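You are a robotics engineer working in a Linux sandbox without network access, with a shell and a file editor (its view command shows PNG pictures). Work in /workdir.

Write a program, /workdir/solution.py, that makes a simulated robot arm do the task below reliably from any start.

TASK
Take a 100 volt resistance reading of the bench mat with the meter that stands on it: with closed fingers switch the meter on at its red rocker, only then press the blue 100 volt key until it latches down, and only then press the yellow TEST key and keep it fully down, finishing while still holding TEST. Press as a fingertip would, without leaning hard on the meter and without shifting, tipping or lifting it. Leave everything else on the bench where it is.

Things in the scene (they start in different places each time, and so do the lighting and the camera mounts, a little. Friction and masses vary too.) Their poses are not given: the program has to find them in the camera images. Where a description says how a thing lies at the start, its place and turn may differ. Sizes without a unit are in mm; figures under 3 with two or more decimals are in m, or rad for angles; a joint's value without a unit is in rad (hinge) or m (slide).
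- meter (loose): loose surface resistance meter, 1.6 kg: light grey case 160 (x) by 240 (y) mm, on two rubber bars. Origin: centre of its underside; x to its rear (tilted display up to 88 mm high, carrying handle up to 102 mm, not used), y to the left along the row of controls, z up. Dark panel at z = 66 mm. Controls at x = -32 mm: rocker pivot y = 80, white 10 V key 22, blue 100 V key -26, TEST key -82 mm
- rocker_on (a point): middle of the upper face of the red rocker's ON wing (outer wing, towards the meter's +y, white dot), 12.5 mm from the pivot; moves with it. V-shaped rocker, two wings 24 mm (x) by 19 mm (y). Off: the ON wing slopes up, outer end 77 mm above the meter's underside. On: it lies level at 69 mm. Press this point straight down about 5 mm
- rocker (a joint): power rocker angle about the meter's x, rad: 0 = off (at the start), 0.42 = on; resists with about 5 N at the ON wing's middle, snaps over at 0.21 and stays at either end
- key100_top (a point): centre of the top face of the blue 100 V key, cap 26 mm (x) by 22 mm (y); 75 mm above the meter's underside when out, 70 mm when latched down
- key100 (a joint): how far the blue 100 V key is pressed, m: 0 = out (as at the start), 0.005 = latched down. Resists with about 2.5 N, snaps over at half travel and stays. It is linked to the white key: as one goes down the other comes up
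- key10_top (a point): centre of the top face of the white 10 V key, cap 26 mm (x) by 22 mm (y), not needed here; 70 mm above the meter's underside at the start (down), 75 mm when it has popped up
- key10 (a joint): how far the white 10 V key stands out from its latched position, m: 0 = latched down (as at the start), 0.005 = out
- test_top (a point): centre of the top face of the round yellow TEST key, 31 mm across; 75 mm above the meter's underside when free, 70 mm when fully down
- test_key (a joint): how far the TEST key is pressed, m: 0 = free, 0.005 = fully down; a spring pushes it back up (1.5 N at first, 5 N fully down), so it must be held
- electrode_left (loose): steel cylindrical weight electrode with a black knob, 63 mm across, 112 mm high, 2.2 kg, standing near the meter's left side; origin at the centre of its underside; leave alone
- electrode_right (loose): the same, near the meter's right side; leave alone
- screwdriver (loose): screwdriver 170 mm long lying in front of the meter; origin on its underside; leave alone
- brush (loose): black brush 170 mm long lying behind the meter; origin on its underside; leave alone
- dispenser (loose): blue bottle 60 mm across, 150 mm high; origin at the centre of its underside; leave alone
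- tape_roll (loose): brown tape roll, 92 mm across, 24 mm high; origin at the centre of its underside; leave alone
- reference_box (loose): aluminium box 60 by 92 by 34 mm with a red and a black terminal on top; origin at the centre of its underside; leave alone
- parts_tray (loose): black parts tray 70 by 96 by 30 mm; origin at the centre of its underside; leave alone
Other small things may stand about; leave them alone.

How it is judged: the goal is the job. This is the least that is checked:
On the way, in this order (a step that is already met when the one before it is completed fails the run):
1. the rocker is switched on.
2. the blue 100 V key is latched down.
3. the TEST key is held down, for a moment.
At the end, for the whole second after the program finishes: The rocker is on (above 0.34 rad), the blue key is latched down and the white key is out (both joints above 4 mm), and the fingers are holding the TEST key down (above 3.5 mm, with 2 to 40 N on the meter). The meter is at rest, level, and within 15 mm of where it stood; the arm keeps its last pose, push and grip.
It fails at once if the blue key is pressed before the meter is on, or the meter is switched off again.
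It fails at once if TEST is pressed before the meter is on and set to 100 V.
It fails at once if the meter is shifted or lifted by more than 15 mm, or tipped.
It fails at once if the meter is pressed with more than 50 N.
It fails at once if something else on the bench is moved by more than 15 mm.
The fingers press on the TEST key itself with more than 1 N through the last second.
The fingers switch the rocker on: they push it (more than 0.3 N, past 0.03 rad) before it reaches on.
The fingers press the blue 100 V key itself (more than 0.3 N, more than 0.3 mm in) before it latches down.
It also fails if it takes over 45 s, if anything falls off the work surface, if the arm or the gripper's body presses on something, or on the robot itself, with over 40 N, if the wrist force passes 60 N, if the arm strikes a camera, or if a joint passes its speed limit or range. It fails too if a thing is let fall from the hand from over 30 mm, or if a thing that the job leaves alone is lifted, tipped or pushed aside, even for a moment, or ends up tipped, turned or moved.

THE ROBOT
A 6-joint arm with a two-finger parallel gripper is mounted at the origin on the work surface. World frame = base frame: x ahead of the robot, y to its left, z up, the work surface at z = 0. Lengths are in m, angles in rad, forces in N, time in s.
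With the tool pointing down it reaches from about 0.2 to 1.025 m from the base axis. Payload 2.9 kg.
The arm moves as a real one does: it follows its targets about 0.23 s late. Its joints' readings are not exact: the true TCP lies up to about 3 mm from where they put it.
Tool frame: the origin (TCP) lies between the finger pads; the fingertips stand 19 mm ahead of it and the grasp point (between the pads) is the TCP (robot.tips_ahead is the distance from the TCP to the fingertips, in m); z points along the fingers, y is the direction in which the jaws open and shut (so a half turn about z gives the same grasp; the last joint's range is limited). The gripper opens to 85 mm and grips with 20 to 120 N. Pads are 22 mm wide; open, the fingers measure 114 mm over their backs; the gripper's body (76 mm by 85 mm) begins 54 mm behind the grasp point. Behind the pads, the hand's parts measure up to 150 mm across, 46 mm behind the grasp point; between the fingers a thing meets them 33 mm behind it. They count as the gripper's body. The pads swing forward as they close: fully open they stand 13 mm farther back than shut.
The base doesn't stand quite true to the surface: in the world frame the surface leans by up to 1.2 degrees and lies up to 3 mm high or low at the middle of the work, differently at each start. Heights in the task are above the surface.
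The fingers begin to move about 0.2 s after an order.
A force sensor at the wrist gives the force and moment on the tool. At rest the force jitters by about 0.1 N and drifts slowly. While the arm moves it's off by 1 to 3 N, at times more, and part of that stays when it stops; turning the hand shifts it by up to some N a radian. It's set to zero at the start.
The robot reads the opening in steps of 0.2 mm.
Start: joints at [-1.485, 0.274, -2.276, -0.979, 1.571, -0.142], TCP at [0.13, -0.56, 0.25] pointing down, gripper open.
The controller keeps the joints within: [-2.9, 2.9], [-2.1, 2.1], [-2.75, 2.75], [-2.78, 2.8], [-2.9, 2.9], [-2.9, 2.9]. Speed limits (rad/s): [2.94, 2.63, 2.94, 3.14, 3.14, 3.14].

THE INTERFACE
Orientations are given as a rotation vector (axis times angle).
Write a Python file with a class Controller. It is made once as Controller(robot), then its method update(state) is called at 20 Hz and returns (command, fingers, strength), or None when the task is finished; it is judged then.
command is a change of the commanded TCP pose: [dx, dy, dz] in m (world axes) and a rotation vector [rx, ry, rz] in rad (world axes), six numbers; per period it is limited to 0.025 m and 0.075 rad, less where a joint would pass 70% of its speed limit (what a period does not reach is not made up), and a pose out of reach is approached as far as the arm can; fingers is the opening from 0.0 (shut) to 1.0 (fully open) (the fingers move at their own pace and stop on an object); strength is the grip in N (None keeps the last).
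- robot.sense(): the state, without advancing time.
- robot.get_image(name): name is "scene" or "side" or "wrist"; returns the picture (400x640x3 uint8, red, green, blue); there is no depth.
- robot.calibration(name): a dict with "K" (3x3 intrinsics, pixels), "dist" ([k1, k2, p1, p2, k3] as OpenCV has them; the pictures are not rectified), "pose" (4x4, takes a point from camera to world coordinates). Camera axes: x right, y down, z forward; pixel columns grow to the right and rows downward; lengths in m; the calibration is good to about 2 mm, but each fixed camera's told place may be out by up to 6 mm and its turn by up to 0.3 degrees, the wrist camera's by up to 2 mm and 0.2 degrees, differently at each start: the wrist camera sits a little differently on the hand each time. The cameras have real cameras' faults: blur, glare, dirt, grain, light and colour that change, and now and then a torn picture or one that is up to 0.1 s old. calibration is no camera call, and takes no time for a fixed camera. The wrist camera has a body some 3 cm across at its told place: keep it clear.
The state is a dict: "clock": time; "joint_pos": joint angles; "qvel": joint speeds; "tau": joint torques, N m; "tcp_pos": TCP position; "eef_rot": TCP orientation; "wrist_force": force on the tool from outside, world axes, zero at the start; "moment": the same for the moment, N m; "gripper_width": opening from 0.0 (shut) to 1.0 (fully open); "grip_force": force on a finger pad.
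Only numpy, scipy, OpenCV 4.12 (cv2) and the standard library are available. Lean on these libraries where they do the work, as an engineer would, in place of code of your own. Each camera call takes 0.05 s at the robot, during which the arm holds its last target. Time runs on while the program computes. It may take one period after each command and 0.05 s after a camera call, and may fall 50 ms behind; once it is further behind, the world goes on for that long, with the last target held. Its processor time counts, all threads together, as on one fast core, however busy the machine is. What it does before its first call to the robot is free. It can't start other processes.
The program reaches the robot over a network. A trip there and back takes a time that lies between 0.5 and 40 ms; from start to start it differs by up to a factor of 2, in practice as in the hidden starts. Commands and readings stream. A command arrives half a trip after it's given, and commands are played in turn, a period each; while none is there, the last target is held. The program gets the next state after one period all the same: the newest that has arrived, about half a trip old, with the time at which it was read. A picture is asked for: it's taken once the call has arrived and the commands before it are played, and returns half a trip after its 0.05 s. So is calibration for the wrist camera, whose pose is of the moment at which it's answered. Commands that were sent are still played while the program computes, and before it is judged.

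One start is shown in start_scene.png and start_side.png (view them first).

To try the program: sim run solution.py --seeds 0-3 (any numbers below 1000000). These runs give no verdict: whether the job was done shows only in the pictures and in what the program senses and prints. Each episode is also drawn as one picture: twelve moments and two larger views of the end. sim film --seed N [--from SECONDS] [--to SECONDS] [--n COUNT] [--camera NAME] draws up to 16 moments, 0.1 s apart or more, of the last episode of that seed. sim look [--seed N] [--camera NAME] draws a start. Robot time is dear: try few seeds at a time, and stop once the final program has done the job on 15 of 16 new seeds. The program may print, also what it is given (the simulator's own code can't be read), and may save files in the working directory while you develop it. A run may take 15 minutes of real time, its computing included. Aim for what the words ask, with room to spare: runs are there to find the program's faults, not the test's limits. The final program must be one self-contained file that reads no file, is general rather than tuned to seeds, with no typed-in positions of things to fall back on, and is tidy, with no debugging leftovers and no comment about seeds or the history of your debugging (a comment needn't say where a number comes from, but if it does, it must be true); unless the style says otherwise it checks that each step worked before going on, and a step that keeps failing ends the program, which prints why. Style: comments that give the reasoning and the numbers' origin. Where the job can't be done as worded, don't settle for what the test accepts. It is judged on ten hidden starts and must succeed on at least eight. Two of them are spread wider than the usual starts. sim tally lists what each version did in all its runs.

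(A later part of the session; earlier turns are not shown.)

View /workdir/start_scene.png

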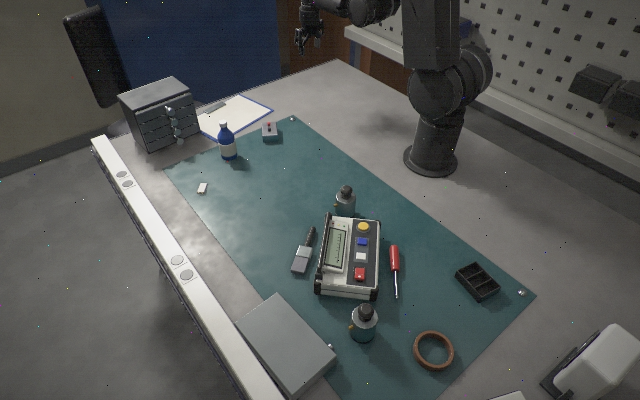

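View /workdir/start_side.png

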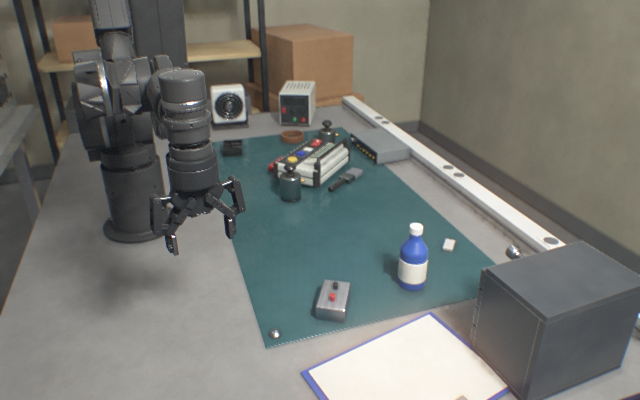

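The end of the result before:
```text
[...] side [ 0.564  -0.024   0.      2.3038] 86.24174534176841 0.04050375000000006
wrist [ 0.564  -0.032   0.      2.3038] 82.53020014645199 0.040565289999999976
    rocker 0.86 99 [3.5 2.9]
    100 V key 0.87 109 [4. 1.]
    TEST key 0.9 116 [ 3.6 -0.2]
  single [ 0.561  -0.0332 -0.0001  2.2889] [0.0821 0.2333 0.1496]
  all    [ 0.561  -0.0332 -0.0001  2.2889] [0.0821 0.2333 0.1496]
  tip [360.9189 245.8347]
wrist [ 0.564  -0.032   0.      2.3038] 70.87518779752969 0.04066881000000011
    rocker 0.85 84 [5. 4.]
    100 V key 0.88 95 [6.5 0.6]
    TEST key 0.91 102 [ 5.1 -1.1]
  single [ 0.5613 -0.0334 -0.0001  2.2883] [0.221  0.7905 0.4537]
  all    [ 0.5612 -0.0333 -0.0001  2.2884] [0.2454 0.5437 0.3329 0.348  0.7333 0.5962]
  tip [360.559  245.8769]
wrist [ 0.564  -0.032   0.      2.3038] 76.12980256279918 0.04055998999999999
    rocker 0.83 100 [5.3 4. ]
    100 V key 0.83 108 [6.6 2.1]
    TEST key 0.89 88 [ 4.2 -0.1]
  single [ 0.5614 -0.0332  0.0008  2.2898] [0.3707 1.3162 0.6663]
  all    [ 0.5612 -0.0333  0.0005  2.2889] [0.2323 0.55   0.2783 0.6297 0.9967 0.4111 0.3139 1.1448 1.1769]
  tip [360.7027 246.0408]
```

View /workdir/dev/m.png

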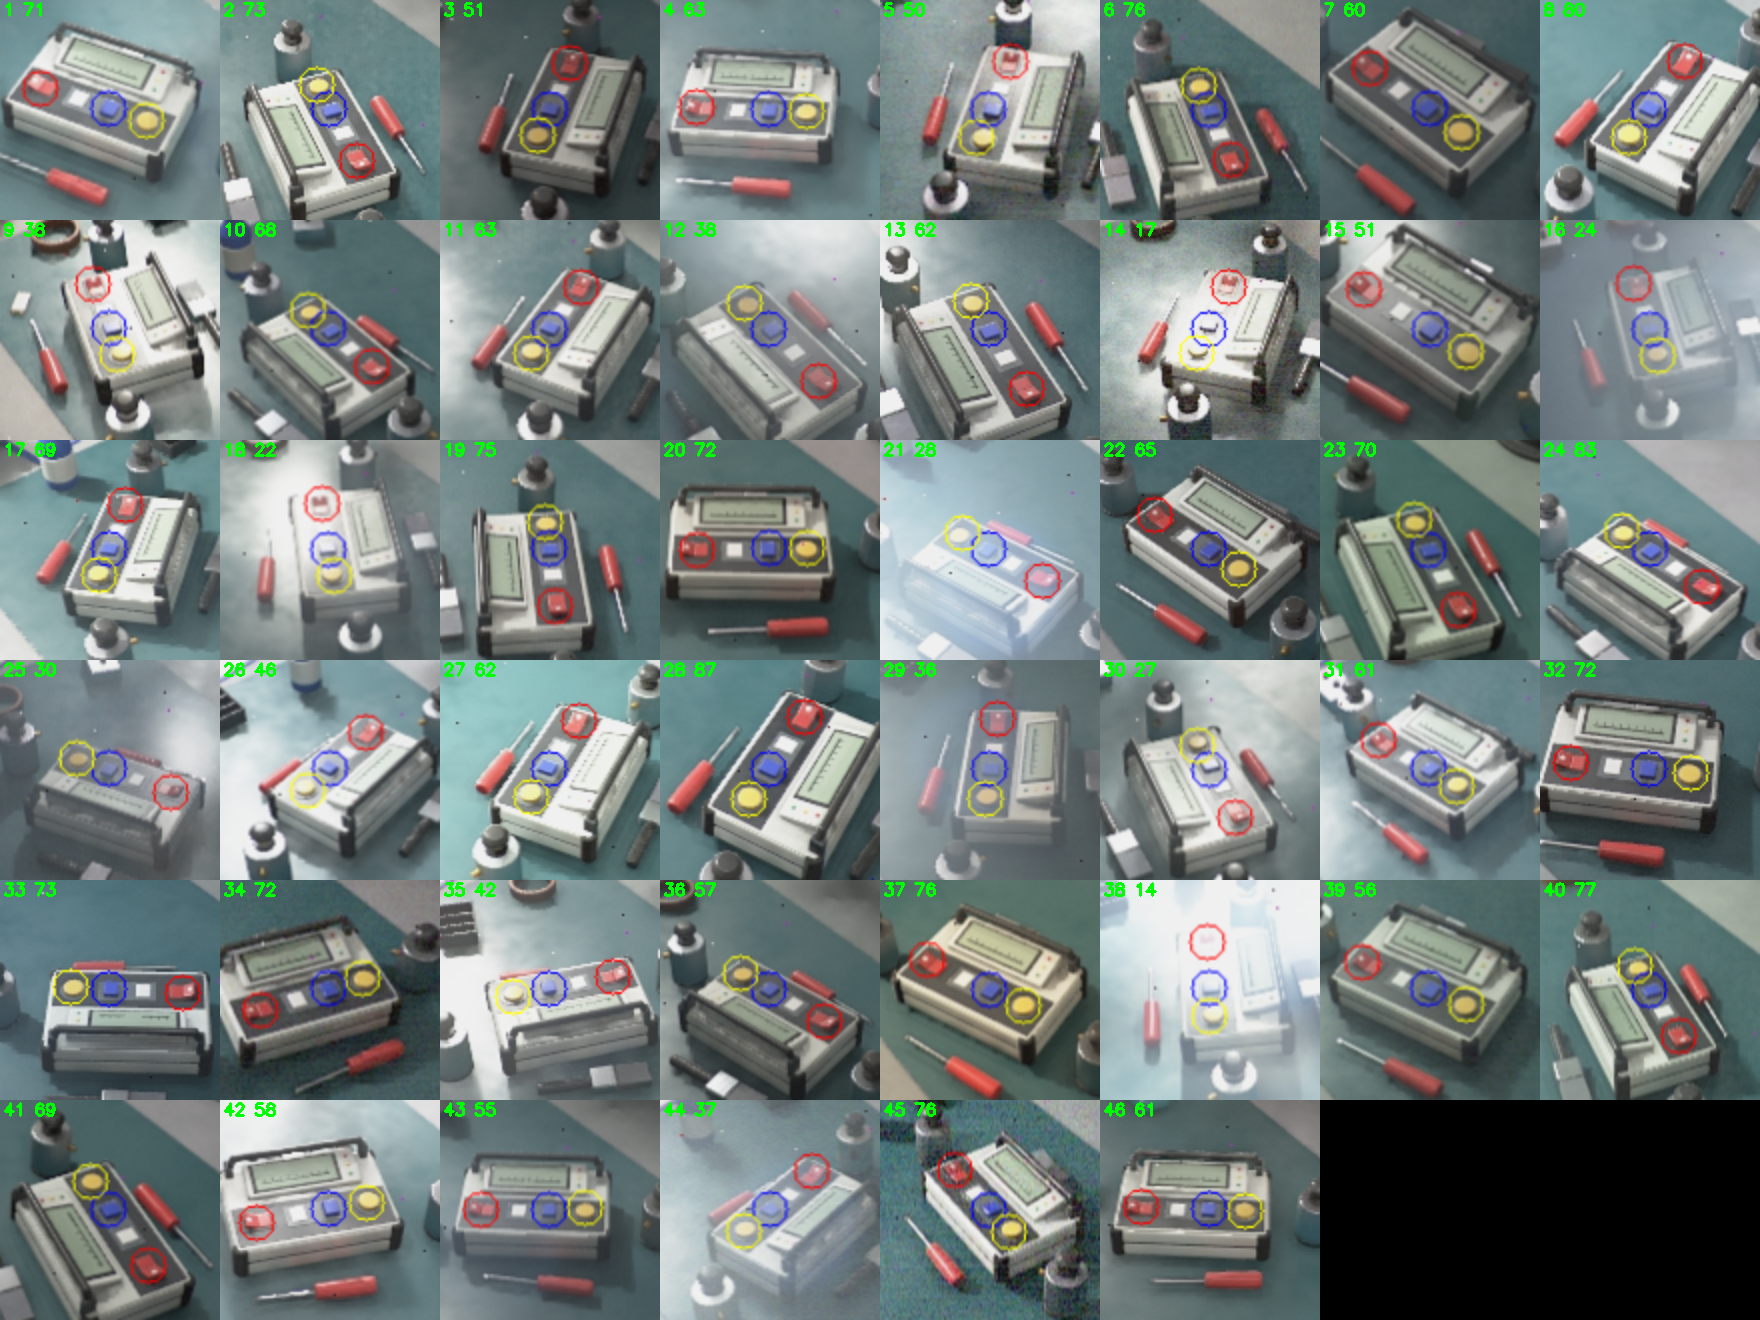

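```bash
cd /workdir; cat > dev/ctl0.py <<'E'
import pickle
np.set_printoptions(precision=4,suppress=True,linewidth=150)
class Controller:
    def __init__(s,robot):
        s.r=robot; s.st=robot.sense(); s.p=s.st['tcp_pos'].copy(); s.R=Rotation.from_rotvec(s.st['eef_rot']); s.g=s.job(); s.log=[]; s.ph=''
    def update(s,st):
        s.st=st; s.log.append((dict(st),s.p.copy(),s.ph))
        c=next(s.g,None)
        if c is None:
            pickle.dump((s.log,s.m),open('dev/pr_%d.pkl'%(s.m[0]*1e4),'wb')); return None
        return c,0.0,40
    def view(s,n): return View(s.r.get_image(n),s.r.calibration(n))
    def move(s,p,R,T,wait=0.5):
        p0,R0=s.p.copy(),s.R; w=(R*R0.inv()).as_rotvec(); n=int(T*20)
        for i in range(1,n+1):
            a=(1-np.cos(np.pi*i/n))/2; q=p0+(p-p0)*a; Q=Rotation.from_rotvec(w*a)*R0
            c=np.r_[q-s.p,(Q*s.R.inv()).as_rotvec()]; s.p,s.R=q,Q; yield c
        for i in range(int(wait*20)): yield np.zeros(6)
    def job(s):
        m,_=find_row(s.view('scene')); c=m[:2]
        x=s.R.as_matrix()[:,0]; y0=np.arctan2(x[1],x[0])+np.arctan2(c[1],c[0])-np.arctan2(s.p[1],s.p[0])
        ty=y0+(m[3]-y0+np.pi/2)%np.pi-np.pi/2
        R=Rotation.from_euler('xz',[np.pi,ty]); S=[]
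        for z,T in ((.27,2.5),(.18,.8)):
            yield from s.move(np.r_[m[:2],z],R,T); v=s.view('wrist')
            if not S: m,_=find_row(v)
            S+=[x for x in (sight(v,m,c) for c in CONTROLS) if x]
            m,e=fit_meter(m,S); print(m,e)
        s.m=m
        for c in CONTROLS:
            p=to_world(m,c.touch)+UP*.019
            yield from s.move(p+UP*.02,R,1.0,0)
            yield from s.move(p+UP*.005,R,.5,.6)
            f0=s.st['wrist_force'].copy(); s.ph=c.name
            while (s.st['wrist_force']-f0)[2]<10 and s.p[2]>p[2]-.016:
                s.p=s.p-UP*.00015; yield np.r_[0,0,-.00015,0,0,0]
            for i in range(20): yield np.zeros(6)
            print(c.name,s.st['clock'],s.st['wrist_force']-f0,(s.st['tcp_pos']-p)*1e3,(s.p-p)*1e3)
            if c is not KEY_TEST: yield from s.move(p+UP*.02,R,1.0,0)
            s.ph=''
E
cat dev/vis.py dev/ctl0.py > dev/t.py; sim run dev/t.py --seeds 2-3
cat > dev/plot.py <<'E'
import pickle,glob,sys,numpy as np,cv2
def panel(x,ys,xl,yl,title):
    im=np.full((300,620,3),255,np.uint8)
    X=lambda v:((np.array(v)-xl[0])/(xl[1]-xl[0])*580+30); Y=lambda v:280-(np.array(v)-yl[0])/(yl[1]-yl[0])*270
    for g in range(int(yl[0]),int(yl[1])+1,2): cv2.line(im,(30,int(Y(g))),(610,int(Y(g))),(225,)*3); cv2.putText(im,str(g),(2,int(Y(g))+4),0,.35,0)
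    for g in range(int(min(xl)),int(max(xl))+1): cv2.line(im,(int(X(g)),10),(int(X(g)),280),(225,)*3); cv2.putText(im,str(g),(int(X(g))-5,294),0,.35,0)
    for y,c in zip(ys,[(0,0,255),(255,0,0),(0,150,0),(0,150,200)]): cv2.polylines(im,[np.c_[X(x),Y(y)].astype(np.int32)],False,c,1,cv2.LINE_AA)
    cv2.putText(im,title,(40,20),0,.5,0); return im
rows=[]
for f in sorted(glob.glob('dev/pr_*.pkl')):
    l,m=pickle.load(open(f,'rb')); a=[];b=[]
    for n in ('rocker','100 V key','TEST key'):
        L=[x for x in l if x[2]==n]; t=np.array([x[0]['clock'] for x in L]); t-=t[0]
        F=np.array([x[0]['wrist_force'] for x in L]); F-=F[0]
        z=np.array([x[0]['tcp_pos'][2]-.019-m[2] for x in L])*1e3; zc=np.array([x[1][2]-.019-m[2] for x in L])*1e3
        a.append(panel(t,[F[:,2],z-66,zc-66,np.hypot(F[:,0],F[:,1])],(0,8),(-4,24),n)); b.append(panel(z,[F[:,2]],(83,64),(-4,24),n+' F(z)'))
    rows+=[np.hstack(a),np.hstack(b)]
cv2.imwrite('dev/m.png',np.vstack(rows))
E
python3 dev/plot.py
```

View /workdir/dev/m.png

```text
seed 2: ran (29.79 s, 0.05 s of it while the program computed)
  peaks (forces smoothed over 0.04 s; joint_speed as a share of its limit): {'wrist_N': 36.42, 'joint_speed': 0.35}
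  printed:
        rocker 0.86 122 [-4.3  3.4]
        100 V key 0.83 73 [-2.9 -1. ]
        TEST key 0.85 72 [-1.6 -3.1]
    [0.5179 0.0266 0.0043 5.9689] [0.0409 0.1232 0.0824]
        rocker 0.84 122 [ 1.2 -0. ]
        100 V key 0.79 90 [ 1.2 -0.6]
        TEST key 0.79 87 [ 1.3 -0.2]
    [0.5178 0.026  0.0043 5.9696] [0.5998 0.673  0.6269 0.4218 0.5637 0.4634]
    rocker 12.075 [-15.8012  -0.1549  24.0537] [ 0.2062 -0.2517 -6.9815] [ 0.   0.  -8.2]
    100 V key 20.175 [-19.5123   3.32    29.0018] [ 0.4182 -0.3894 -5.6963] [ 0.  0. -7.]
    TEST key 28.475 [-17.653    5.6215  24.3587] [ 0.1522 -0.3886 -6.6035] [ 0.   0.  -7.6]
seed 3: ran (28.57 s, 0.06 s of it while the program computed)
  peaks (forces smoothed over 0.04 s; joint_speed as a share of its limit): {'wrist_N': 30.24, 'joint_speed': 0.3}
  printed:
        rocker 0.85 110 [3. 6.]
        100 V key 0.87 121 [3.4 1.6]
        TEST key 0.92 117 [ 2.  -0.7]
    [ 0.5568 -0.0638  0.0014  2.1977] [0.1723 0.544  0.3358]
        rocker 0.84 102 [ 0.9 -0.9]
        100 V key 0.86 115 [ 1.7 -0.4]
        TEST key 0.91 118 [ 0.4 -0.1]
    [ 0.5566 -0.0642  0.0015  2.1997] [0.7832 0.229  0.7512 0.3583 1.1015 0.1335]
    rocker 12.8167 [-12.1047   5.8521  23.6414] [ 0.6002 -0.5233 -9.0972] [  0.     0.   -10.45]
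    100 V key 20.2167 [-15.6186   4.8955  23.7679] [ 0.3331 -0.5435 -3.5915] [ 0.   0.  -4.9]
    TEST key 27.2667 [-7.8154  2.2989 22.335 ] [ 0.4252 -0.2653 -2.5347] [ 0.    0.   -3.85]
seed 2 drawn, picture: /workdir/pics/film_6_2.png
seed 3 drawn, picture: /workdir/pics/film_6_3.png
2 run
```

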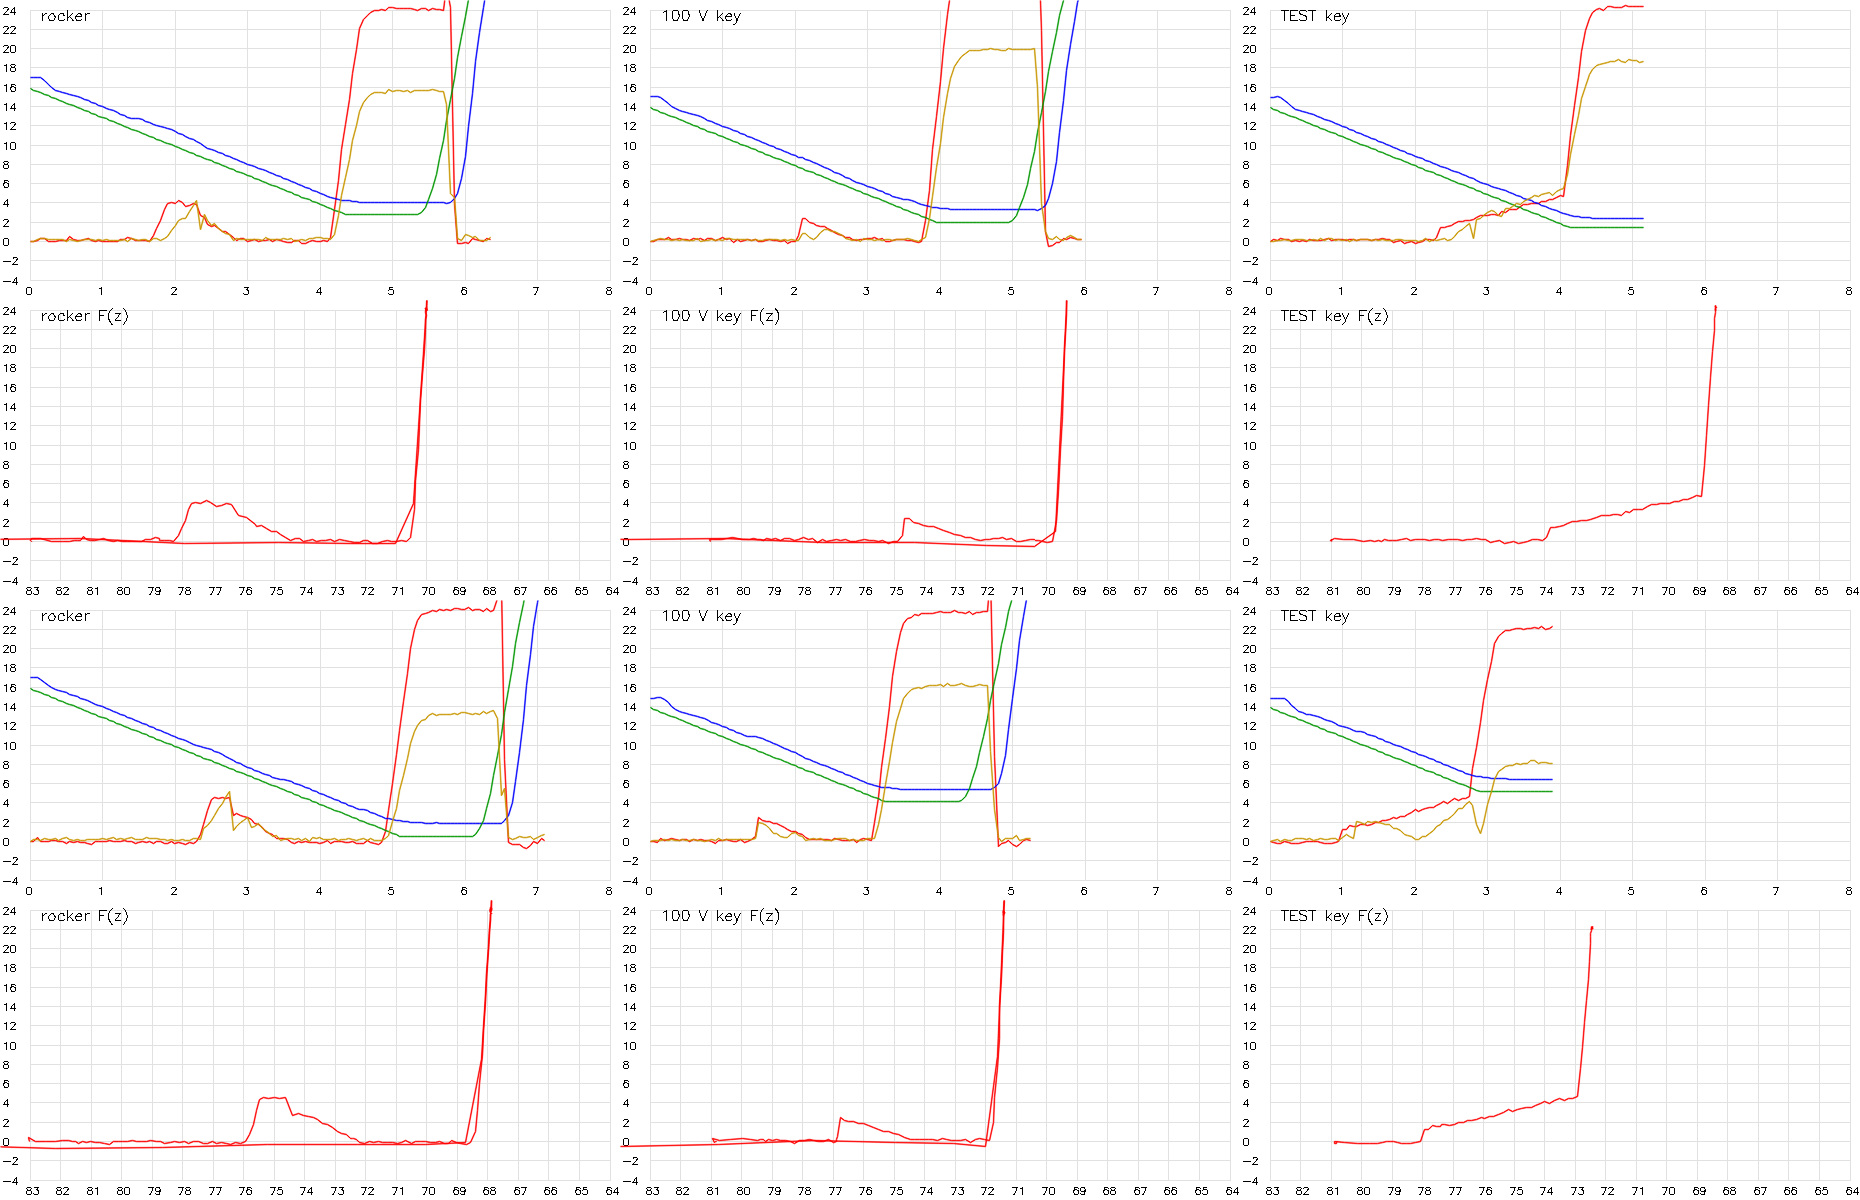

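```bash
cd /workdir; cat > solution.py <<'E'
"""Take a 100 V reading: rocker on, blue key latched, TEST held down.

The fixed cameras find the row of coloured controls roughly, and the wrist
camera refines it. Heights are left to the sense of touch, because the leaning
bench and the camera mount put them out by a few mm, against a key travel of
5 mm. Each press is checked by how it felt before the next one begins.

Units are m, rad, N and s unless a comment says otherwise.
"""
from collections import namedtuple

import cv2
import numpy as np
from scipy.optimize import least_squares
from scipy.spatial.transform import Rotation

MM = 1e-3
UP = np.array([0.0, 0.0, 1.0])


class StepFailed(Exception):
    """A step did not work; the message says why."""


# ---------------------------------------------------------------- the meter
# Sizes and forces are from the task. Points are in the "row frame": the meter's
# axes, with the origin on its underside below the row of controls (x = -32 mm).
# A meter pose is [x, y, z, yaw] of that frame.

Control = namedtuple("Control", [
    "name",
    "hue",     # (R, G, B) weights for its colour; they sum to 0, so grey gives 0
    "body",    # corners of the coloured part as it stands at the start
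    "aim",     # where the fingertips go, at the height at which they meet it
    "stroke",  # travel from first touch: well past half way, short of the stop
    "click",   # least fall in force that counts as snapping over; 0 if it has none
    "spring",  # force with which it pushes back just above its stop
])


def prism(top):
    """Corners of a body rising from the panel (z = 66 mm) to points given in mm."""
    return MM * np.array(top + [(x, y, 66) for x, y, _ in top], float)


# The closed fingertips measure about 22 by 14 mm. Aimed 15 mm from the pivot,
# they cover the ON wing from 8 mm to its raised end and keep clear of the OFF
# wing as it comes up. That end travels 8 mm, the keys 5 mm. The clicks are set
# at 40 % of the stated resistances (5 N and 2.5 N).
ROCKER = Control(
    "rocker", hue=(1.0, -0.7, -0.3),
    body=prism([(x, y, z) for x in (-12, 12) for y, z in ((58, 69), (99, 77))]),
    aim=MM * np.array([0, 95, 77]), stroke=5.5 * MM, click=2.0, spring=0.0)
KEY_100V = Control(
    "100 V key", hue=(-0.5, -0.5, 1.0),
    body=prism([(x, y - 26, 75) for x in (-13, 13) for y in (-11, 11)]),
    aim=MM * np.array([0, -26, 75]), stroke=4 * MM, click=1.0, spring=0.0)
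KEY_TEST = Control(
    "TEST key", hue=(0.5, 0.5, -1.0),
    body=prism([(15.5 * np.cos(a), 15.5 * np.sin(a) - 82, 75)
                for a in np.linspace(0, 2 * np.pi, 16, endpoint=False)]),
    aim=MM * np.array([0, -82, 75]), stroke=4 * MM, click=0.0, spring=5.0)
CONTROLS = (ROCKER, KEY_100V, KEY_TEST)  # in the order of pressing


def to_world(meter, points):
    return Rotation.from_euler("z", meter[3]).apply(points) + meter[:3]


# ------------------------------------------------------------------- vision

View = namedtuple("View", "image calib")
Sighting = namedtuple("Sighting", "control calib pixel")

# The search grid spans the arm's reach (1.025 m) ahead of the base. It lies at
# the controls' mean height, and a key is about 6 cells wide in it.
CELL = 4 * MM
GRID_CORNER = np.array([0.0, -1.024, 72 * MM])
GRID_SIZE = (256, 512)


def plan_view(view):
    """The picture redrawn on the search grid, and a mask of the cells it shows."""
    pose = view.calib["pose"]
    cell_to_ray = pose[:3, :3].T @ np.column_stack(
        [[CELL, 0, 0], [0, CELL, 0], GRID_CORNER - pose[:3, 3]])
    u, v = cv2.initUndistortRectifyMap(
        view.calib["K"], view.calib["dist"], np.linalg.inv(cell_to_ray),
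        np.eye(3), GRID_SIZE, cv2.CV_32FC1)
    rows, cols = np.indices(u.shape)
    depth = cell_to_ray[2, 0] * cols + cell_to_ray[2, 1] * rows + cell_to_ray[2, 2]
    height, width = view.image.shape[:2]
    shown = (depth > 0) & (u >= 0) & (u < width) & (v >= 0) & (v < height)
    clean = cv2.medianBlur(view.image, 3).astype(np.float32)  # removes stuck pixels
    plan = cv2.remap(clean, u, v, cv2.INTER_LINEAR, borderMode=cv2.BORDER_REPLICATE)
    return plan, shown


def find_row(view):
    """The rough meter pose that best lines up a red, a blue and a yellow spot.

    Returns (score, pose). Haze and glare wash colours out, so no threshold is
    used: a spot counts by how far it stands out from its surroundings. The
    score is the product of the three, which a lone screwdriver or bottle can't win.
    """
    plan, shown = plan_view(view)
    surroundings = np.ones((11, 11), np.uint8)  # 44 mm: wider than any control
    spots = []
    for control in CONTROLS:
        hue = cv2.GaussianBlur(plan @ np.float32(control.hue), (0, 0), 5 * MM / CELL)
        spots.append(cv2.morphologyEx(hue, cv2.MORPH_TOPHAT, surroundings) * shown)
    # Red and yellow also answer, more weakly, to each other's weights.
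    red, blue, yellow = spots
    spots = np.maximum(red - 0.6 * yellow, 0), blue, np.maximum(yellow - 0.6 * red, 0)

    def best_place(yaw):
        score = 1.0
        for control, spot in zip(CONTROLS, spots):
            dx, dy, _ = to_world([0, 0, 0, yaw], control.body.mean(axis=0)) / CELL
            shift = np.array([[1, 0, -dx], [0, 1, -dy]])
            score = score * cv2.warpAffine(spot, shift, GRID_SIZE, flags=cv2.INTER_NEAREST)
        _, peak, _, cell = cv2.minMaxLoc(score)
        x, y = GRID_CORNER[:2] + CELL * np.array(cell)
        return peak, np.array([x, y, 0.0, yaw])

    # Steps of 4 degrees leave the ends of the row at most 3 mm out.
    return max(map(best_place, np.radians(np.arange(0, 360, 4))), key=lambda found: found[0])


def outline(meter, control, calib):
    """The outline, in pixels, that a control should have in a picture."""
    pose = calib["pose"]
    points = (to_world(meter, control.body) - pose[:3, 3]) @ pose[:3, :3]
    pixels, _ = cv2.projectPoints(points, np.zeros(3), np.zeros(3), calib["K"], calib["dist"])
    return cv2.convexHull(pixels.astype(np.float32))


def centroid(contour):
    moments = cv2.moments(contour)
    return np.array([moments["m10"], moments["m01"]]) / moments["m00"]


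def sight(view, meter, control):
    """Find a control near where `meter` puts it; None if it isn't clearly seen."""
    expected = outline(meter, control, view.calib)
    area, centre = cv2.contourArea(expected), centroid(expected)
    half = 1.3 * np.sqrt(area)
    size = view.image.shape[1::-1]
    low = np.clip(centre - half, 0, size).astype(int)
    high = np.clip(centre + half, 0, size).astype(int)
    if min(high - low) < half:
        return None
    window = view.image[low[1]:high[1], low[0]:high[0]]
    hue = cv2.GaussianBlur(window @ np.float32(control.hue), (0, 0), 1.0)

    # The control fills 15 % of the window, so these percentiles fall on the panel
    # and on the cap. Half way between them is the edge, however blurred it is.
    panel, cap = np.percentile(hue, [40, 94])
    if cap - panel < 10:  # grey levels; clear pictures give 60 to 120
        return None
    mask = (hue > (panel + cap) / 2).astype(np.uint8)
    contours, _ = cv2.findContours(mask, cv2.RETR_EXTERNAL, cv2.CHAIN_APPROX_SIMPLE)
    blob = cv2.convexHull(max(contours, key=cv2.contourArea)).astype(np.float32)
    blob_area = cv2.contourArea(blob)
    if blob_area == 0:
        return None

    # A blob cut by glare, dirt or a tear has the wrong shape and a false centre.
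    # Whole ones overlap the expected outline by about 0.8 to 0.9.
    pixel = centroid(blob)
    shared, _ = cv2.intersectConvexConvex(expected, blob + np.float32(centre - pixel))
    if shared / (area + blob_area - shared) < 0.65:
        return None
    return Sighting(control, view.calib, pixel + low)


def fit_meter(meter, sightings):
    """Refine the meter pose. Returns it with the sightings that agree with it."""
    def misses(pose):
        return np.concatenate(
            [centroid(outline(pose, s.control, s.calib)) - s.pixel for s in sightings])

    def slopes(pose, step=1e-4):  # outlines are float32: scipy's step is too fine
        here = misses(pose)
        return np.column_stack([(misses(pose + d) - here) / step for d in step * np.eye(4)])

    fit = least_squares(misses, meter, jac=slopes, loss="soft_l1")
    errors = np.linalg.norm(fit.fun.reshape(-1, 2), axis=1)
    # 3 pixels are about 2 mm at the viewing distances.
    return fit.x, [s for s, error in zip(sightings, errors) if error < 3]


# ------------------------------------------------------------------- motion

PERIOD = 0.05
LAG = 0.28    # the arm's stated 0.23 s, plus a period for the network
SETTLE = 0.5  # outlasts the lag and a picture that is 0.1 s old
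# Mean speeds. The peaks are 1.57 times these, about 60 % of the command limits,
# so that no part of a command is cut off and lost.
SPEED = 0.2
TURN_SPEED = 0.6
# With the tool upright at key height, the elbow reaches its limit about 0.43 m
# from the base axis (extrapolated from joint readings). Nearer than
# UPRIGHT_RADIUS the hand leans outward, which keeps the wrist, roughly
# WRIST_HEIGHT above the fingertips, from coming any closer.
UPRIGHT_RADIUS = 0.455
WRIST_HEIGHT = 0.3


def azimuth(vector):
    return np.arctan2(vector[1], vector[0])


def tool_rotation(tips, heading):
    """Fingers down at `tips` with the tool's x along `heading`, leaning if need be."""
    radius = np.hypot(tips[0], tips[1])
    lean = max(UPRIGHT_RADIUS - radius, 0.0) / WRIST_HEIGHT
    upright = Rotation.from_euler("xz", [np.pi, heading])
    return Rotation.from_rotvec(lean * np.cross(UP, tips) / radius) * upright


class Arm:
    """Moves the fingertips. Its motions are generators of one command per period."""

    def __init__(self, robot):
        self.tip_offset = np.array([0.0, 0.0, robot.tips_ahead])
        self.state = robot.sense()
        # Commands are changes, so the commanded pose is kept here.
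        self.rotation = Rotation.from_rotvec(self.state["eef_rot"])
        self.heading = azimuth(self.rotation.apply([1, 0, 0]))
        self.target = self.tips
        # The last joint starts near the middle of its range. It stays there if
        # the heading keeps this angle to the direction in which the arm points.
        self.easy_twist = self.heading - azimuth(self.target)

    @property
    def tips(self):
        rotation = Rotation.from_rotvec(self.state["eef_rot"])
        return self.state["tcp_pos"] + rotation.apply(self.tip_offset)

    @property
    def force_up(self):
        return self.state["wrist_force"][2]

    def command(self, target, heading):
        rotation = tool_rotation(target, heading)
        swing = rotation.apply(self.tip_offset) - self.rotation.apply(self.tip_offset)
        shift = target - self.target - swing
        turn = (rotation * self.rotation.inv()).as_rotvec()
        self.target, self.heading, self.rotation = target, heading, rotation
        return np.concatenate([shift, turn])

    def lower(self, distance):
        """One period's command that takes the fingertips straight down."""
        return self.command(self.target - distance * UP, self.heading)

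    def wait(self, duration):
        for _ in range(round(duration / PERIOD)):
            yield np.zeros(6)

    def glide(self, target, heading):
        """Ease to a pose in cylindrical coordinates: round the base, not past it."""
        def cylindrical(point, angle):
            return np.array([np.hypot(point[0], point[1]), azimuth(point), point[2], angle])

        start = cylindrical(self.target, self.heading)
        end = cylindrical(target, heading)
        change = end - start
        length = np.linalg.norm(change[:3] * [1, max(start[0], end[0]), 1])
        # Short moves get 0.6 s, so that they don't shake the arm.
        duration = max(length / SPEED, abs(change[3]) / TURN_SPEED, 0.6)
        for phase in np.linspace(0, np.pi, round(duration / PERIOD) + 1)[1:]:
            radius, angle, z, turned = start + change * (1 - np.cos(phase)) / 2
            point = np.array([radius * np.cos(angle), radius * np.sin(angle), z])
            yield self.command(point, turned)

    def rise_to(self, z):
        if z > self.target[2]:
            yield from self.glide(np.append(self.target[:2], z), self.heading)

    def go(self, yaw, *waypoints):
        """Pass through the waypoints, pads square to `yaw`, and rest at the last."""
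        # Of the two equal headings, half a turn apart, take the one easier on the
        # last joint, but don't swap while the present one is within 2.2 rad of
        # mid-range (the limit is 2.9).
        easy = self.easy_twist + azimuth(waypoints[-1])
        heading = yaw + np.pi * round((self.heading - yaw) / np.pi)
        if abs(heading - easy) > 2.2:
            heading = yaw + np.pi * round((easy - yaw) / np.pi)
        for point in waypoints:
            yield from self.glide(point, heading)
        yield from self.wait(SETTLE)
        # A free arm comes to rest within about 2 mm of its target.
        miss = np.linalg.norm(self.tips - self.target)
        if miss > 4 * MM:
            raise StepFailed(f"the arm stopped {miss / MM:.0f} mm from its target")


# ------------------------------------------------------------------ the job

GRIP = 30.0        # only has to keep the fingers together
ATTEMPTS = 2       # per press: 45 s leave no time for more
DEADLINE = 43.5    # of the 45 s allowed

# Fingertip places for the wrist pictures, in the row frame. The first is high, to
# take in a poor first guess and to pass over the 150 mm bottle on the way. The
# last two are used only if need be: from aside, glare and dirt fall elsewhere.
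VIEWPOINTS = MM * np.array([[0, 0, 250], [0, 0, 170], [0, 50, 200], [0, -50, 200]])
PICTURES = 2       # per viewpoint, as one may be torn
SIGHTINGS = 9      # must agree; more than one viewpoint (6) or one control (8) can give

CROSSING = 25 * MM  # height above the controls when going from one to the next
HOVER = 8 * MM      # the seen height may be out by 5 mm: camera 2, lean 2, fit 1
TOUCH = 0.8         # above the sensor's 0.1 N jitter, below TEST's first 1.5 N
# Against a stop the force grows by about 25 N per commanded mm (measured), and
# the arm runs on for LAG. So only the soft stroke is taken briskly; creeping
# onto the stop adds about 25 * 0.6 * 0.28 = 4 N.
STIFFNESS = 25 / MM
STROKE_SPEED = 4 * MM
CREEP_SPEED = 0.6 * MM
AT_STOP = 1.5       # force beyond a control's own spring that shows its stop
BLOCKED = 8.0       # no control resists with much more than 5 N while it moves
HOLD = 9.0          # TEST's spring takes 5 N; the rest keeps the key on its stop
HOLD_BAND = 1.5


class Controller:
    def __init__(self, robot):
        self.robot = robot
        self.arm = Arm(robot)
        self.meter = None
        self.force_zero = 0.0
        self.commands = self.job()

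    def update(self, state):
        self.arm.state = state
        if state["clock"] > DEADLINE:
            print("Stopped: out of time.")
            return None
        command = next(self.commands, None)
        return None if command is None else (command, 0.0, GRIP)

    def job(self):
        try:
            yield from self.find_meter()
            for control in CONTROLS:
                yield from self.operate(control)
            yield from self.hold()
        except StepFailed as failure:
            print(f"Stopped: {failure}.")

    # Looking

    def view(self, camera):
        return View(self.robot.get_image(camera), self.robot.calibration(camera))

    def find_meter(self):
        """Try the fixed cameras' guesses, best first, until the wrist camera agrees."""
        guesses = [find_row(self.view(camera))
                   for camera in ("scene", "side") for _ in range(PICTURES)]
        for _, guess in sorted(guesses, key=lambda found: -found[0]):
            try:
                yield from self.measure_meter(guess)
                return
            except StepFailed as failure:
                print(f"Looking for the meter: {failure}.")
        raise StepFailed("the meter was not found")

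    def measure_meter(self, meter):
        """Set self.meter from wrist pictures, given a rough pose."""
        yield from self.arm.rise_to(meter[2] + VIEWPOINTS[0, 2])
        sightings = []
        for viewpoint in VIEWPOINTS:
            yield from self.arm.go(meter[3], to_world(meter, viewpoint))
            agreeing = []
            for _ in range(PICTURES):
                view = self.view("wrist")
                guess = meter if sightings else find_row(view)[1]
                seen = [s for s in (sight(view, guess, c) for c in CONTROLS) if s]
                if len(sightings + seen) >= 2:  # two controls fix a pose
                    sightings += seen
                    meter, agreeing = fit_meter(guess, sightings)
            if not sightings:
                raise StepFailed("the wrist camera sees no controls")
            if len(agreeing) >= SIGHTINGS:
                self.meter = meter
                return
        raise StepFailed("the wrist pictures don't agree on where the controls are")

    # Pressing

    @property
    def push(self):
        """How hard the fingertips press down."""
        return self.arm.force_up - self.force_zero

    def operate(self, control):
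        """Press a control; if it doesn't feel right, back off, look and try again."""
        for attempt in range(ATTEMPTS):
            if attempt:
                yield from self.measure_meter(self.meter)
            aim = to_world(self.meter, control.aim)
            try:
                yield from self.arm.go(self.meter[3], aim + CROSSING * UP, aim + HOVER * UP)
                if self.arm.state["gripper_width"] > 0.03:  # 2.5 mm
                    raise StepFailed("the fingers are not closed")
                touch_z = yield from self.feel_for_top(aim[2] - HOVER)
                yield from self.push_home(control, touch_z)
            except StepFailed as failure:
                print(f"{control.name}: {failure}.")
                yield from self.arm.rise_to(aim[2] + CROSSING)
                continue
            if control is not KEY_TEST:
                yield from self.arm.rise_to(aim[2] + CROSSING)
            return
        raise StepFailed(f"the {control.name} could not be pressed")

    def feel_for_top(self, lowest_z):
        """Go down until the fingertips touch; returns the height at which they did.

        The sensor's zero wanders as the arm moves, so a touch is a step above the
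        readings of 0.25 to 0.75 s before, and it must last two periods.
        """
        forces, heights = [self.arm.force_up] * 15, [self.arm.tips[2]]
        while heights[-1] > lowest_z and self.arm.target[2] > lowest_z - HOVER:
            yield self.arm.lower(STROKE_SPEED * PERIOD)
            forces.append(self.arm.force_up)
            heights.append(self.arm.tips[2])
            self.force_zero = np.median(forces[-15:-5])
            if min(forces[-2:]) - self.force_zero > TOUCH:
                return np.mean(heights[-3:-1])  # between the last free reading and the next
        raise StepFailed("nothing was felt where it should be")

    def push_home(self, control, touch_z):
        """Push a touched control onto its stop, and check its travel and its click."""
        def travel():
            return touch_z - self.arm.tips[2]

        pushes = [self.push]
        while travel() + STROKE_SPEED * LAG < control.stroke:
            if self.push > BLOCKED:
                raise StepFailed(f"it is blocked after {travel() / MM:.1f} mm")
            yield self.arm.lower(STROKE_SPEED * PERIOD)
            pushes.append(self.push)

        # Short of the stroke, a force is the control's resistance and not its stop.
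        while travel() < control.stroke or self.push < control.spring + AT_STOP:
            if self.push > BLOCKED:
                raise StepFailed(f"it is blocked after {travel() / MM:.1f} mm")
            if travel() > 1.7 * control.stroke:  # over 1 mm beyond its full travel
                raise StepFailed("its stop was not felt")
            yield self.arm.lower(CREEP_SPEED * PERIOD)
            pushes.append(self.push)

        # A control that snaps over runs away from the finger, so the force falls.
        fall = np.max(np.maximum.accumulate(pushes) - pushes)
        if fall < control.click:
            raise StepFailed(f"it did not snap over (the force fell by {fall:.1f} N)")
        click = f", with a click of {fall:.1f} N" if control.click else ""
        print(f"{control.name}: down {travel() / MM:.1f} mm to its stop{click}.")

    def hold(self):
        """Trim the push on TEST until it stays in its band with the arm at rest."""
        for _ in range(5):
            yield from self.arm.wait(SETTLE)
            pushes = []
            for command in self.arm.wait(SETTLE):
                yield command
                pushes.append(self.push)
            if np.max(np.abs(np.array(pushes) - HOLD)) < HOLD_BAND:
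                print(f"Done: holding TEST fully down with {np.mean(pushes):.1f} N.")
                return
            yield self.arm.lower((HOLD - np.mean(pushes)) / STIFFNESS)
        raise StepFailed(f"the push on TEST won't settle (now {self.push:.1f} N)")
E
cat > dev/wrap.py <<'E'

import pickle
np.set_printoptions(precision=3,suppress=True,linewidth=150)
_C=Controller
class Controller(_C):
    def __init__(s,r):
        s.log=[];s.ph='';s.views=[];super().__init__(r)
    def view(s,c):
        v=super().view(c); s.views.append((c,v.image,v.calib)); return v
    def feel_for_top(s,z):
        s.ph=s.cur; t=yield from super().feel_for_top(z); print('   height err mm %.1f'%((t-z-HOVER)*1e3)); return t
    def operate(s,c):
        s.cur=c.name; yield from super().operate(c)
        if c is not KEY_TEST: s.ph=''
    def job(s):
        yield from super().job()
        yield from s.arm.wait(1.0); print('   after 1 s',s.push); s.ph=''
        m=s.meter.copy(); yield from s.arm.rise_to(.12); yield from s.measure_meter(m); print('   meter',m,'change',(s.meter-m)*1e3)
        yield from s.extra()
    def extra(s):
        yield from ()
    def update(s,st):
        s.log.append((dict(st),s.arm.target+UP*.019,s.ph)); r=super().update(st)
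        if r is None:
            q=np.array([x[0]['joint_pos'] for x in s.log]); print('   q',q.min(0),q.max(0))
            pickle.dump((s.log,s.meter),open('dev/pr_%d.pkl'%(s.meter[0]*1e4),'wb')); pickle.dump(s.views,open('dev/vw_%d.pkl'%(s.meter[0]*1e4),'wb'))
        return r
E
rm dev/pr_*; cat solution.py dev/wrap.py > dev/t.py; sim run dev/t.py --seeds 24,38; python3 dev/plot.py
cat > dev/vw.py <<'E'
import cv2,numpy as np,pickle,glob
rows=[]
for f in sorted(glob.glob('dev/vw_*.pkl')):
    v=[x for x in pickle.load(open(f,'rb')) if x[0]=='wrist']; rows.append(np.hstack([v[i][1][...,::-1] for i in (0,3,-1)]))
cv2.imwrite('dev/v.png',np.vstack(rows))
E
python3 dev/vw.py
```

View /workdir/dev/m.png

View /workdir/dev/v.png

```text
seed 24: stopped at 17.12 s: the program stopped with an error, or used up its computing time (17.12 s, 0.55 s of it while the program computed)
  peaks (forces smoothed over 0.04 s; joint_speed as a share of its limit): {'wrist_N': 1.44, 'joint_speed': 0.29}
  printed:
    Traceback (most recent call last):
      File "/workdir/dev/t.py", line 497, in update
        s.log.append((dict(st),s.arm.target+UP*.019,s.ph)); r=super().update(st)
                                                              ~~~~~~~~~~~~~~^^^^
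      File "/workdir/dev/t.py", line 340, in update
        command = next(self.commands, None)
      File "/workdir/dev/t.py", line 492, in job
        m=s.meter.copy(); yield from s.arm.rise_to(.12); yield from s.measure_meter(m); print('   meter',m,'change',(s.meter-m)*1e3)
          ^^^^^^^^^^^^
    AttributeError: 'NoneType' object has no attribute 'copy'
    Looking for the meter: the arm stopped 4 mm from its target.
    Looking for the meter: the arm stopped 4 mm from its target.
    Looking for the meter: the arm stopped 4 mm from its target.
    Looking for the meter: the arm stopped 4 mm from its target.
    Stopped: the meter was not found.
       after 1 s 0.019793127132885044
seed 38: ran (37.83 s, 0.45 s of it while the program computed)
  peaks (forces smoothed over 0.04 s; joint_speed as a share of its limit): {'wrist_N': 9.69, 'joint_speed': 0.28}
  printed:
       height err mm 1.0
    rocker: down 7.6 mm to its stop, with a click of 4.5 N.
       height err mm 0.8
    100 V key: down 5.1 mm to its stop, with a click of 2.5 N.
       height err mm 0.5
    TEST key: down 5.1 mm to its stop.
    Done: holding TEST fully down with 8.9 N.
       after 1 s 9.07878844434154
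       meter [ 0.539 -0.106  0.006  2.575] change [ 0.289  0.123 -0.49  -1.666]
       q [-1.485  0.171 -2.498 -1.638  1.57  -0.142] [-0.203  0.715 -2.235 -0.9    1.571  0.364]
seed 24 drawn, picture: /workdir/pics/film_8_24.png
seed 38 drawn, picture: /workdir/pics/film_8_38.png
2 run
```

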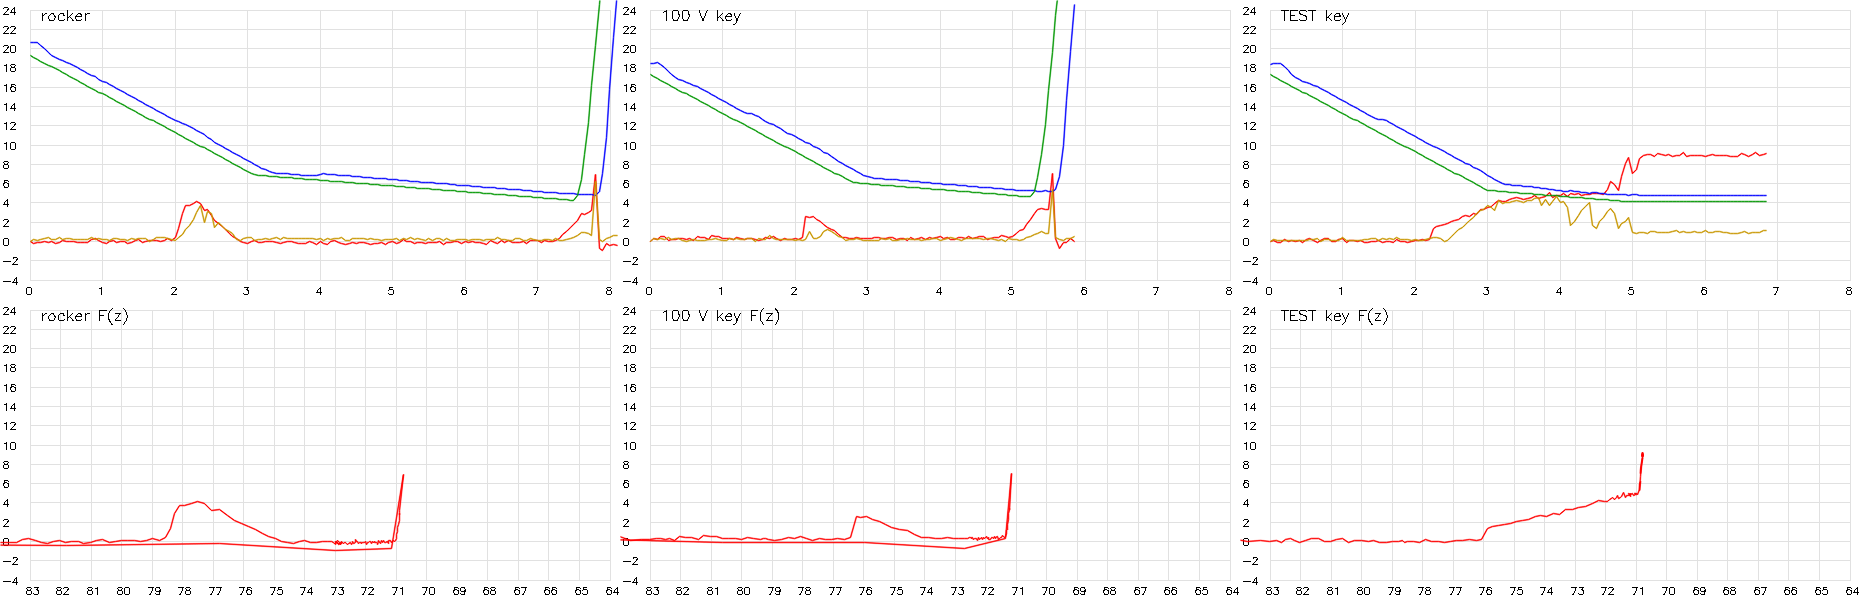

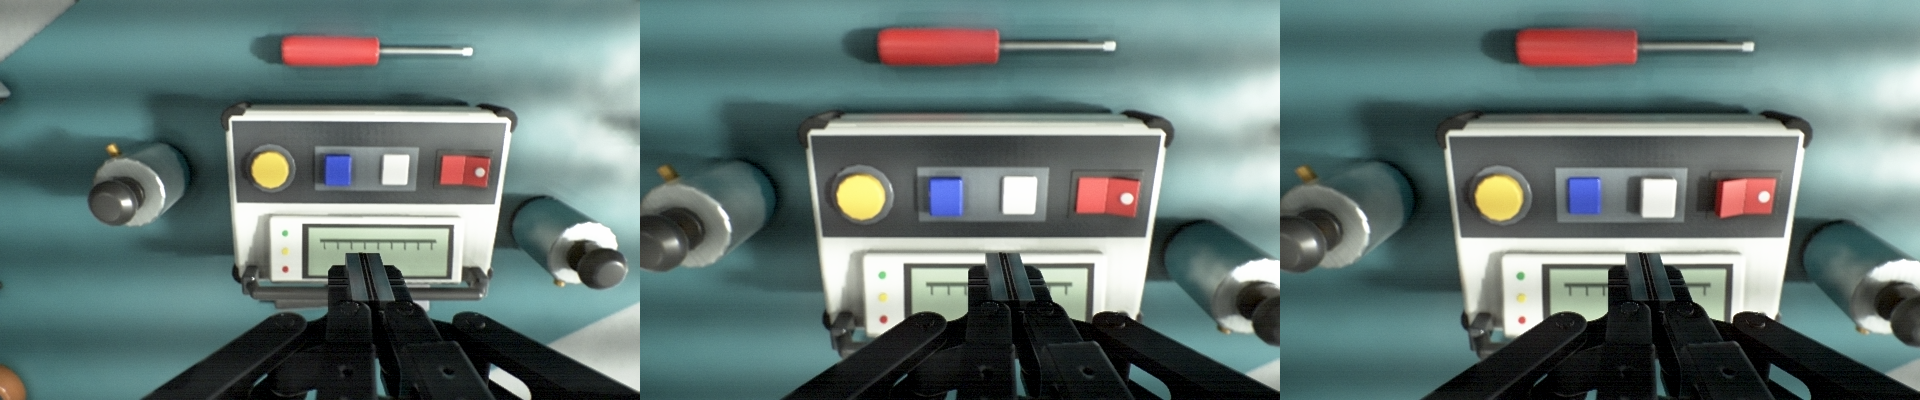

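```bash
cd /workdir; cat > dev/w2.py <<'E'

np.set_printoptions(precision=3,suppress=True,linewidth=170)
_C=Controller
class Controller(_C):
    def job(s):
        a=s.arm; m=find_row(s.view('scene'))[1]; print(m)
        h=m[3]+np.pi*round((a.heading-m[3])/np.pi)
        if abs(h-a.easy_twist)>2.2: h+=np.pi
        u=m[:2]/np.linalg.norm(m[:2])
        for p in [np.r_[m[:2],.25],np.r_[m[:2],.17],np.r_[m[:2],.125],np.r_[u*.42,.125],np.r_[u*.39,.125],np.r_[u*.5,.125]]:
            yield from a.glide(p,h); print(p)
            for i in range(3):
                yield from a.wait(.5 if i!=1 else .25); print('   ',(a.tips-a.target)*1e3,(Rotation.from_rotvec(a.state['eef_rot'])*a.rotation.inv()).as_rotvec()*1e3,a.state['joint_pos'])
E
cat solution.py dev/w2.py > dev/t.py; sim run dev/t.py --seeds 24
```

```text
seed 24: ran (16.07 s, 0.06 s of it while the program computed)
  peaks (forces smoothed over 0.04 s; joint_speed as a share of its limit): {'wrist_N': 1.46, 'joint_speed': 0.43}
  printed:
    [0.424 0.032 0.    0.14 ]
    [0.424 0.032 0.25 ]
        [ 0.041 -0.593  0.35 ] [ 0.041 -0.965 -0.658] [-0.109 -0.083 -2.517 -0.766  1.553 -0.247]
        [ 0.043 -0.413  0.448] [-0.004 -1.107 -0.194] [-0.109 -0.083 -2.517 -0.766  1.553 -0.247]
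        [ 0.042 -0.341  0.455] [ 0.005 -1.111 -0.019] [-0.109 -0.083 -2.517 -0.766  1.553 -0.247]
    [0.424 0.032 0.17 ]
        [ 1.896 -0.55   3.54 ] [-0.694 -7.245 -0.021] [-0.109  0.197 -2.637 -1.173  1.553 -0.247]
        [ 0.591 -0.396  1.228] [-0.191 -2.783  0.007] [-0.109  0.203 -2.639 -1.176  1.553 -0.247]
        [ 0.073 -0.346  0.508] [-0.02  -1.208 -0.014] [-0.109  0.204 -2.64  -1.177  1.553 -0.247]
    [0.424 0.032 0.125]
        [ 0.674 -0.417  1.756] [-0.307 -3.748 -0.033] [-0.109  0.411 -2.683 -1.429  1.553 -0.247]
        [ 0.191 -0.355  0.741] [-0.072 -1.74   0.008] [-0.109  0.414 -2.683 -1.43   1.553 -0.247]
        [ 0.038 -0.336  0.482] [ 0.002 -1.149  0.005] [-0.109  0.414 -2.684 -1.431  1.553 -0.247]
    [0.419 0.032 0.125]
        [-0.203 -0.088  0.219] [ 0.031 -0.575  0.329] [-0.109  0.397 -2.684 -1.395  1.55  -0.247]
        [-0.263 -0.089  0.163] [ 0.053 -0.299  0.313] [-0.109  0.397 -2.683 -1.395  1.55  -0.247]
        [ 0.013 -0.114  0.813] [ 0.039 -1.799  1.733] [-0.109  0.395 -2.684 -1.395  1.55  -0.249]
    [0.389 0.029 0.125]
        [-0.485 -0.169 -0.097] [0.396 0.091 1.226] [-0.112  0.3   -2.677 -1.193  1.531 -0.249]
        [-0.305 -0.312 -0.003] [0.35  0.137 0.927] [-0.112  0.3   -2.676 -1.192  1.531 -0.249]
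        [ 0.152 -0.369  0.667] [ 0.146 -1.665  0.919] [-0.112  0.298 -2.676 -1.192  1.531 -0.249]
    [0.499 0.038 0.125]
        [-1.109 -1.181  1.317] [-1.568 -1.647 -0.415] [-0.09   0.521 -2.558 -1.51   1.569 -0.23 ]
        [-0.172 -0.501  0.653] [-0.513 -1.26   0.079] [-0.089  0.524 -2.555 -1.509  1.57  -0.229]
        [ 0.021 -0.365  0.471] [-0.083 -1.109 -0.014] [-0.089  0.524 -2.554 -1.509  1.571 -0.229]
seed 24 drawn, picture: /workdir/pics/film_9_24.png
1 run
```

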